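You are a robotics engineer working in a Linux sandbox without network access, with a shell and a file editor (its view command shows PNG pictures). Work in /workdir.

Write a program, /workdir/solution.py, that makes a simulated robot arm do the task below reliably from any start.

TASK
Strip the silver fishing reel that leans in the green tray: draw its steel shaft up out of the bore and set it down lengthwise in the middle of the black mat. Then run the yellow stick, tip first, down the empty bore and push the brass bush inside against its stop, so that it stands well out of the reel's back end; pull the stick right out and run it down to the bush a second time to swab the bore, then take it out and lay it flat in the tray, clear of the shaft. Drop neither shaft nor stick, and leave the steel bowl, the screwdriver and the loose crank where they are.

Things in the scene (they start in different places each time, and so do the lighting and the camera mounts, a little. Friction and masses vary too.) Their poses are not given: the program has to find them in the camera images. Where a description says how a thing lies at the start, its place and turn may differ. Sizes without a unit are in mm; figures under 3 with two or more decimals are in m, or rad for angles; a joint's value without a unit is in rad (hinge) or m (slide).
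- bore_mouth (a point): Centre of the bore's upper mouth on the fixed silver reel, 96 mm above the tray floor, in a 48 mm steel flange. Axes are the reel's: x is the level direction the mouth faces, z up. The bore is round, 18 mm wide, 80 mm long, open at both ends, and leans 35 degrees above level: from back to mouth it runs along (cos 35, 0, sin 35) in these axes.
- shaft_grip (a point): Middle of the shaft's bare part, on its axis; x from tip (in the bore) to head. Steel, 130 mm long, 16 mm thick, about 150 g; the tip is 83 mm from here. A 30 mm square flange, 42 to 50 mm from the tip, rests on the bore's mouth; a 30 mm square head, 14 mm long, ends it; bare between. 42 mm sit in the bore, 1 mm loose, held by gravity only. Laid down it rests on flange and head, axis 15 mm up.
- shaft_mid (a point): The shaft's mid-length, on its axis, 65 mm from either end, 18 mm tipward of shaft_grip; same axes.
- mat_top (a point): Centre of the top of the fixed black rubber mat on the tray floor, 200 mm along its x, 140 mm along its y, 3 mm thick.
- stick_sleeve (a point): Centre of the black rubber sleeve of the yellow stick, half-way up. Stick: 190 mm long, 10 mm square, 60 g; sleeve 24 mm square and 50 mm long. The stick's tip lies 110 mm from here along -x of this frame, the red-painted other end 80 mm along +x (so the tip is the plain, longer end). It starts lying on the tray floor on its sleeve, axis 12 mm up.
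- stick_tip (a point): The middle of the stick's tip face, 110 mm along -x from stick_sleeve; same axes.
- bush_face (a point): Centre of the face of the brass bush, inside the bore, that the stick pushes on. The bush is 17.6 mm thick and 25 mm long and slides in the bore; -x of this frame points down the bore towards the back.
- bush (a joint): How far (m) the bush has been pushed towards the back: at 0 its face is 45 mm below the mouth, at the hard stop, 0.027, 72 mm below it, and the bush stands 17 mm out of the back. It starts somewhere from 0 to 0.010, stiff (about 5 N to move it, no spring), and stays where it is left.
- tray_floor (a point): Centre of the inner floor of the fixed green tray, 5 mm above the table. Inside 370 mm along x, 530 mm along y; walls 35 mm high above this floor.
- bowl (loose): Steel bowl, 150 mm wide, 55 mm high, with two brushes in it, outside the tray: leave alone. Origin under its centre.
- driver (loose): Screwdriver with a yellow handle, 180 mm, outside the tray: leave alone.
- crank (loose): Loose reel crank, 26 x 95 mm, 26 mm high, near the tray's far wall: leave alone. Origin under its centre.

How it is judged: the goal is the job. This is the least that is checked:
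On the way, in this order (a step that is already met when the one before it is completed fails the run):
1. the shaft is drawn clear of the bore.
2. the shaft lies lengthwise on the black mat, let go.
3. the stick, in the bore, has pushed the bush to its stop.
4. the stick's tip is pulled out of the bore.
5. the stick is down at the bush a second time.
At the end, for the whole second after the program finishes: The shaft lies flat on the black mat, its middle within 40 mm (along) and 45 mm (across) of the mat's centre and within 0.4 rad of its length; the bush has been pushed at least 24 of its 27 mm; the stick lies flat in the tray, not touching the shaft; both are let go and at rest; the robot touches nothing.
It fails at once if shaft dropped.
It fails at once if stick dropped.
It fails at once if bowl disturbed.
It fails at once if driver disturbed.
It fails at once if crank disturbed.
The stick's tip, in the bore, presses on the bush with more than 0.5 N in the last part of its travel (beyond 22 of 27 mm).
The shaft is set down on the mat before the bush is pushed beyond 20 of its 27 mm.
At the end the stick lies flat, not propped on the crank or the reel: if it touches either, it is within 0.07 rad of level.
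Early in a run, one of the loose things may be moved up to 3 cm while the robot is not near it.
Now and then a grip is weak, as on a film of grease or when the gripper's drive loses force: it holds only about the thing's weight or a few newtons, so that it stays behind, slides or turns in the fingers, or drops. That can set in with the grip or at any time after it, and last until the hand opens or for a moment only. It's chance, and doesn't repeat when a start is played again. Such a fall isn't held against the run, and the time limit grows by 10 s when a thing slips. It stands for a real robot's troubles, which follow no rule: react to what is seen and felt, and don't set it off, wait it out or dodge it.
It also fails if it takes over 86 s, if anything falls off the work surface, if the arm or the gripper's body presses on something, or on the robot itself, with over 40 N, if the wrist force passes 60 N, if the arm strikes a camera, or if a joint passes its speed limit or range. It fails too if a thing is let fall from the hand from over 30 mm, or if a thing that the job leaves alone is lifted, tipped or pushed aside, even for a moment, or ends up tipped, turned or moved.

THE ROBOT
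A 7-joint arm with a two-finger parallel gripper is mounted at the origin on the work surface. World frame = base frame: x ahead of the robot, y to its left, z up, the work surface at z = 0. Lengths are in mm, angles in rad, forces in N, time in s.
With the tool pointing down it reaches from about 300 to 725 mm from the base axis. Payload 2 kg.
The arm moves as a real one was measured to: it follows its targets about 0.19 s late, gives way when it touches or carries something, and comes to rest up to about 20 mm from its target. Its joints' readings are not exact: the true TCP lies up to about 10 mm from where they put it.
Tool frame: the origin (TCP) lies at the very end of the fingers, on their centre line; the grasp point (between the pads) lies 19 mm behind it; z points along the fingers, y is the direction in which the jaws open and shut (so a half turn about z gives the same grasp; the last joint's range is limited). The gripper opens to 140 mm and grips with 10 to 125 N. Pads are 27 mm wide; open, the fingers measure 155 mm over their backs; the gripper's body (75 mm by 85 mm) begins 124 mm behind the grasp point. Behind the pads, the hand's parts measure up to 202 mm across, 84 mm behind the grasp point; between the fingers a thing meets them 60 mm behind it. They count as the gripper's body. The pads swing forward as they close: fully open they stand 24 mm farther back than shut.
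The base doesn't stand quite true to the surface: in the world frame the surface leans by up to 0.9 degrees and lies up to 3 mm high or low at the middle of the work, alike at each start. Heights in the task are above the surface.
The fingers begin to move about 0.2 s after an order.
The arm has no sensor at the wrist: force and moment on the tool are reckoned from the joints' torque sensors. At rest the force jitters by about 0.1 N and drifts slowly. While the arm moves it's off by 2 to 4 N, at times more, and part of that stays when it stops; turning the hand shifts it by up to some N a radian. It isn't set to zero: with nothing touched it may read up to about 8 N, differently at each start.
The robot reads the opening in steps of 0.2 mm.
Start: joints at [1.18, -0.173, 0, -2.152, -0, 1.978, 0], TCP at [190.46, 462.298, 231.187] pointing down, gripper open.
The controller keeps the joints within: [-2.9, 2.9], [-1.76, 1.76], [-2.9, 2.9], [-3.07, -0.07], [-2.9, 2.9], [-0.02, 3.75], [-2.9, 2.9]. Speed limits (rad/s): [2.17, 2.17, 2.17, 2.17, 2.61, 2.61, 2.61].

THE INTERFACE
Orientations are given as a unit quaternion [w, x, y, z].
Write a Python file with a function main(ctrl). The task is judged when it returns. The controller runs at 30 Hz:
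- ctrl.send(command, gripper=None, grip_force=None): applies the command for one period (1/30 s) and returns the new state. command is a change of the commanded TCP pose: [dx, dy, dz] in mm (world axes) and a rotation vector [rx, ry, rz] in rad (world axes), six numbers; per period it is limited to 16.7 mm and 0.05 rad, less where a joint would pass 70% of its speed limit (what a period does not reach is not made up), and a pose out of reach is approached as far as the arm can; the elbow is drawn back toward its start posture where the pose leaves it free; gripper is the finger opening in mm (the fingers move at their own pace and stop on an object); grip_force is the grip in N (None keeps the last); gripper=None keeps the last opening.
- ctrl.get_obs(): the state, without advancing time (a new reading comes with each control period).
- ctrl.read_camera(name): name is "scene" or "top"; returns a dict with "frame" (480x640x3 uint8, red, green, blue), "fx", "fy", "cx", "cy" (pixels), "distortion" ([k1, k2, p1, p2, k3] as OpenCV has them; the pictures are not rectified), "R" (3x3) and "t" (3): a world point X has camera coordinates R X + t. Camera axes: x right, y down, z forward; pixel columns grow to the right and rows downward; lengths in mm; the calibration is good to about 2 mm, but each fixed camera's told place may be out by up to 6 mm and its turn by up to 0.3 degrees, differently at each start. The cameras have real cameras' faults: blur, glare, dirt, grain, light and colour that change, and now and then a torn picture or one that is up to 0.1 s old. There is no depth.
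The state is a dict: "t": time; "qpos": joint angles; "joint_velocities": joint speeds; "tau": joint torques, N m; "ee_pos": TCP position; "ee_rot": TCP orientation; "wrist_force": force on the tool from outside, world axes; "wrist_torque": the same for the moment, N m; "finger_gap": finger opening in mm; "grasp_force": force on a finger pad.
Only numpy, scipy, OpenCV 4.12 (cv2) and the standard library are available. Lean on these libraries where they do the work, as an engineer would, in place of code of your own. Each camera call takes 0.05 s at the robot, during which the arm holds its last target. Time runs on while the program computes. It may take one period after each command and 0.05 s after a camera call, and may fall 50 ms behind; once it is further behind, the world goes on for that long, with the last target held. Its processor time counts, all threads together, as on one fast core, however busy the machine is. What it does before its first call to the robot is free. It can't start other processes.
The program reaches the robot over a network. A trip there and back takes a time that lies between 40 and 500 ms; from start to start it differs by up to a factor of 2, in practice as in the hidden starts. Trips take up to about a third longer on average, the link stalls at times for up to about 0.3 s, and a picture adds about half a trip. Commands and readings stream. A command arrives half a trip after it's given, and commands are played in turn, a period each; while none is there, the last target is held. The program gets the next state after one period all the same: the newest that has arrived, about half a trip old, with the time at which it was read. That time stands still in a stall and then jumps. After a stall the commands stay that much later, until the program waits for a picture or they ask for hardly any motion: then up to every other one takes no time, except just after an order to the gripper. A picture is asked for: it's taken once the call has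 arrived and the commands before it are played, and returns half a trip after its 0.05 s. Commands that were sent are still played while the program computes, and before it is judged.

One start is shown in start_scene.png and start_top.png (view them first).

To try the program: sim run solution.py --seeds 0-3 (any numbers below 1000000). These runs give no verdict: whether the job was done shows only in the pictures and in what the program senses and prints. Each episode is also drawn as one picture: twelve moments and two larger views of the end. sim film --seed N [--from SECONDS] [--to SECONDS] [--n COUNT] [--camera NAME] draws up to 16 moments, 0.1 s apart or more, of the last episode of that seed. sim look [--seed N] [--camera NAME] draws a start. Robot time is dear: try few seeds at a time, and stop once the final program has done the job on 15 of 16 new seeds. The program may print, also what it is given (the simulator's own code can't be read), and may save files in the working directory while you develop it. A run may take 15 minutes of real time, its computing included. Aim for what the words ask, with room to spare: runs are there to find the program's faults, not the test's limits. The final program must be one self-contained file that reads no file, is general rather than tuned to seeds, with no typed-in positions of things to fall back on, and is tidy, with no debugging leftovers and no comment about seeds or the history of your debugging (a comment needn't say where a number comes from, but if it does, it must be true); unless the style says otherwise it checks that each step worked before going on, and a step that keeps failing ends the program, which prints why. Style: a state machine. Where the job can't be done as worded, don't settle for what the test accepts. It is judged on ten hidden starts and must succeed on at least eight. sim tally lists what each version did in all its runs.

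```bash
cd /workdir; ls -la; sim --help; sim run --help; sim film --help; sim look --help; nproc; python3 -V
```

View /workdir/start_scene.png

View /workdir/start_top.png

```text
total 768
drwxr-xr-x  3 agent agent   4096 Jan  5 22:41 .
drwxr-xr-x 23 root  root    4096 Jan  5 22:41 ..
drwxr-xr-x  2 agent agent   4096 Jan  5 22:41 pics
-rw-r--r--  1 agent agent 378147 Jan  1  1970 start_scene.png
-rw-r--r--  1 agent agent 392510 Jan  1  1970 start_top.png
usage: sim [-h] {run,look,film,tally} ...

positional arguments:
  {run,look,film,tally}

options:
  -h, --help            show this help message and exit
usage: sim run [-h] [--seeds SEEDS] [--film] program

positional arguments:
  program

options:
  -h, --help     show this help message and exit
  --seeds SEEDS
  --film
usage: sim film [-h] [--seed SEED] [--from START] [--to STOP] [--n N]
                [--camera CAMERA]

options:
  -h, --help       show this help message and exit
  --seed SEED
  --from START
  --to STOP
  --n N
  --camera CAMERA
usage: sim look [-h] [--seed SEED] [--camera CAMERA]

options:
  -h, --help       show this help message and exit
  --seed SEED
  --camera CAMERA
4
Python 3.13.15
```

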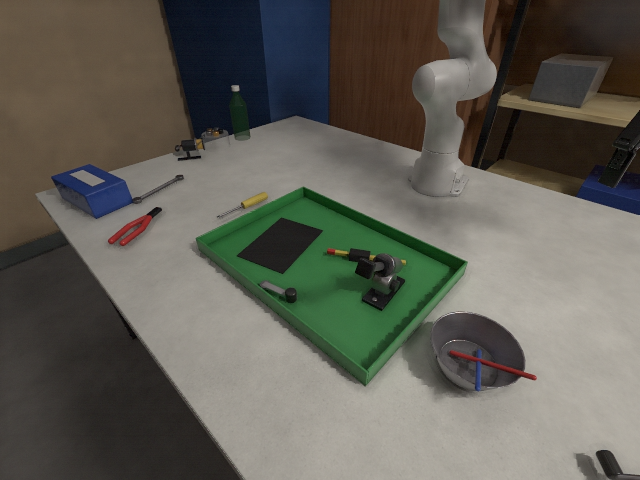

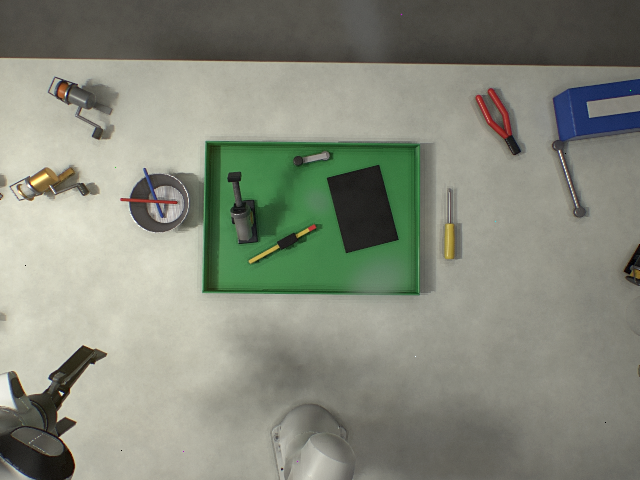

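```bash
cd /workdir; ls -la . pics; sim tally; for s in 1 2 3; do sim look --seed $s; done; sim look --seed 1 --camera top; ls pics; python3 -c "import numpy,scipy,cv2;print(numpy.__version__,scipy.__version__,cv2.__version__)"; pip list 2>/dev/null
```

```text
.:
total 768
drwxr-xr-x  3 agent agent   4096 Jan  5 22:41 .
drwxr-xr-x 23 root  root    4096 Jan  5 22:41 ..
drwxr-xr-x  2 agent agent   4096 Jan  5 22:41 pics
-rw-r--r--  1 agent agent 378147 Jan  1  1970 start_scene.png
-rw-r--r--  1 agent agent 392510 Jan  1  1970 start_top.png

pics:
total 8
drwxr-xr-x 2 agent agent 4096 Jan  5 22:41 .
drwxr-xr-x 3 agent agent 4096 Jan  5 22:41 ..
no runs yet
picture: /workdir/pics/look_1.png
picture: /workdir/pics/look_2.png
picture: /workdir/pics/look_3.png
picture: /workdir/pics/look_4.png
look_1.png
look_2.png
look_3.png
look_4.png
2.3.5 1.16.1 4.12.0
```

View /workdir/pics/look_1.png

View /workdir/pics/look_4.png

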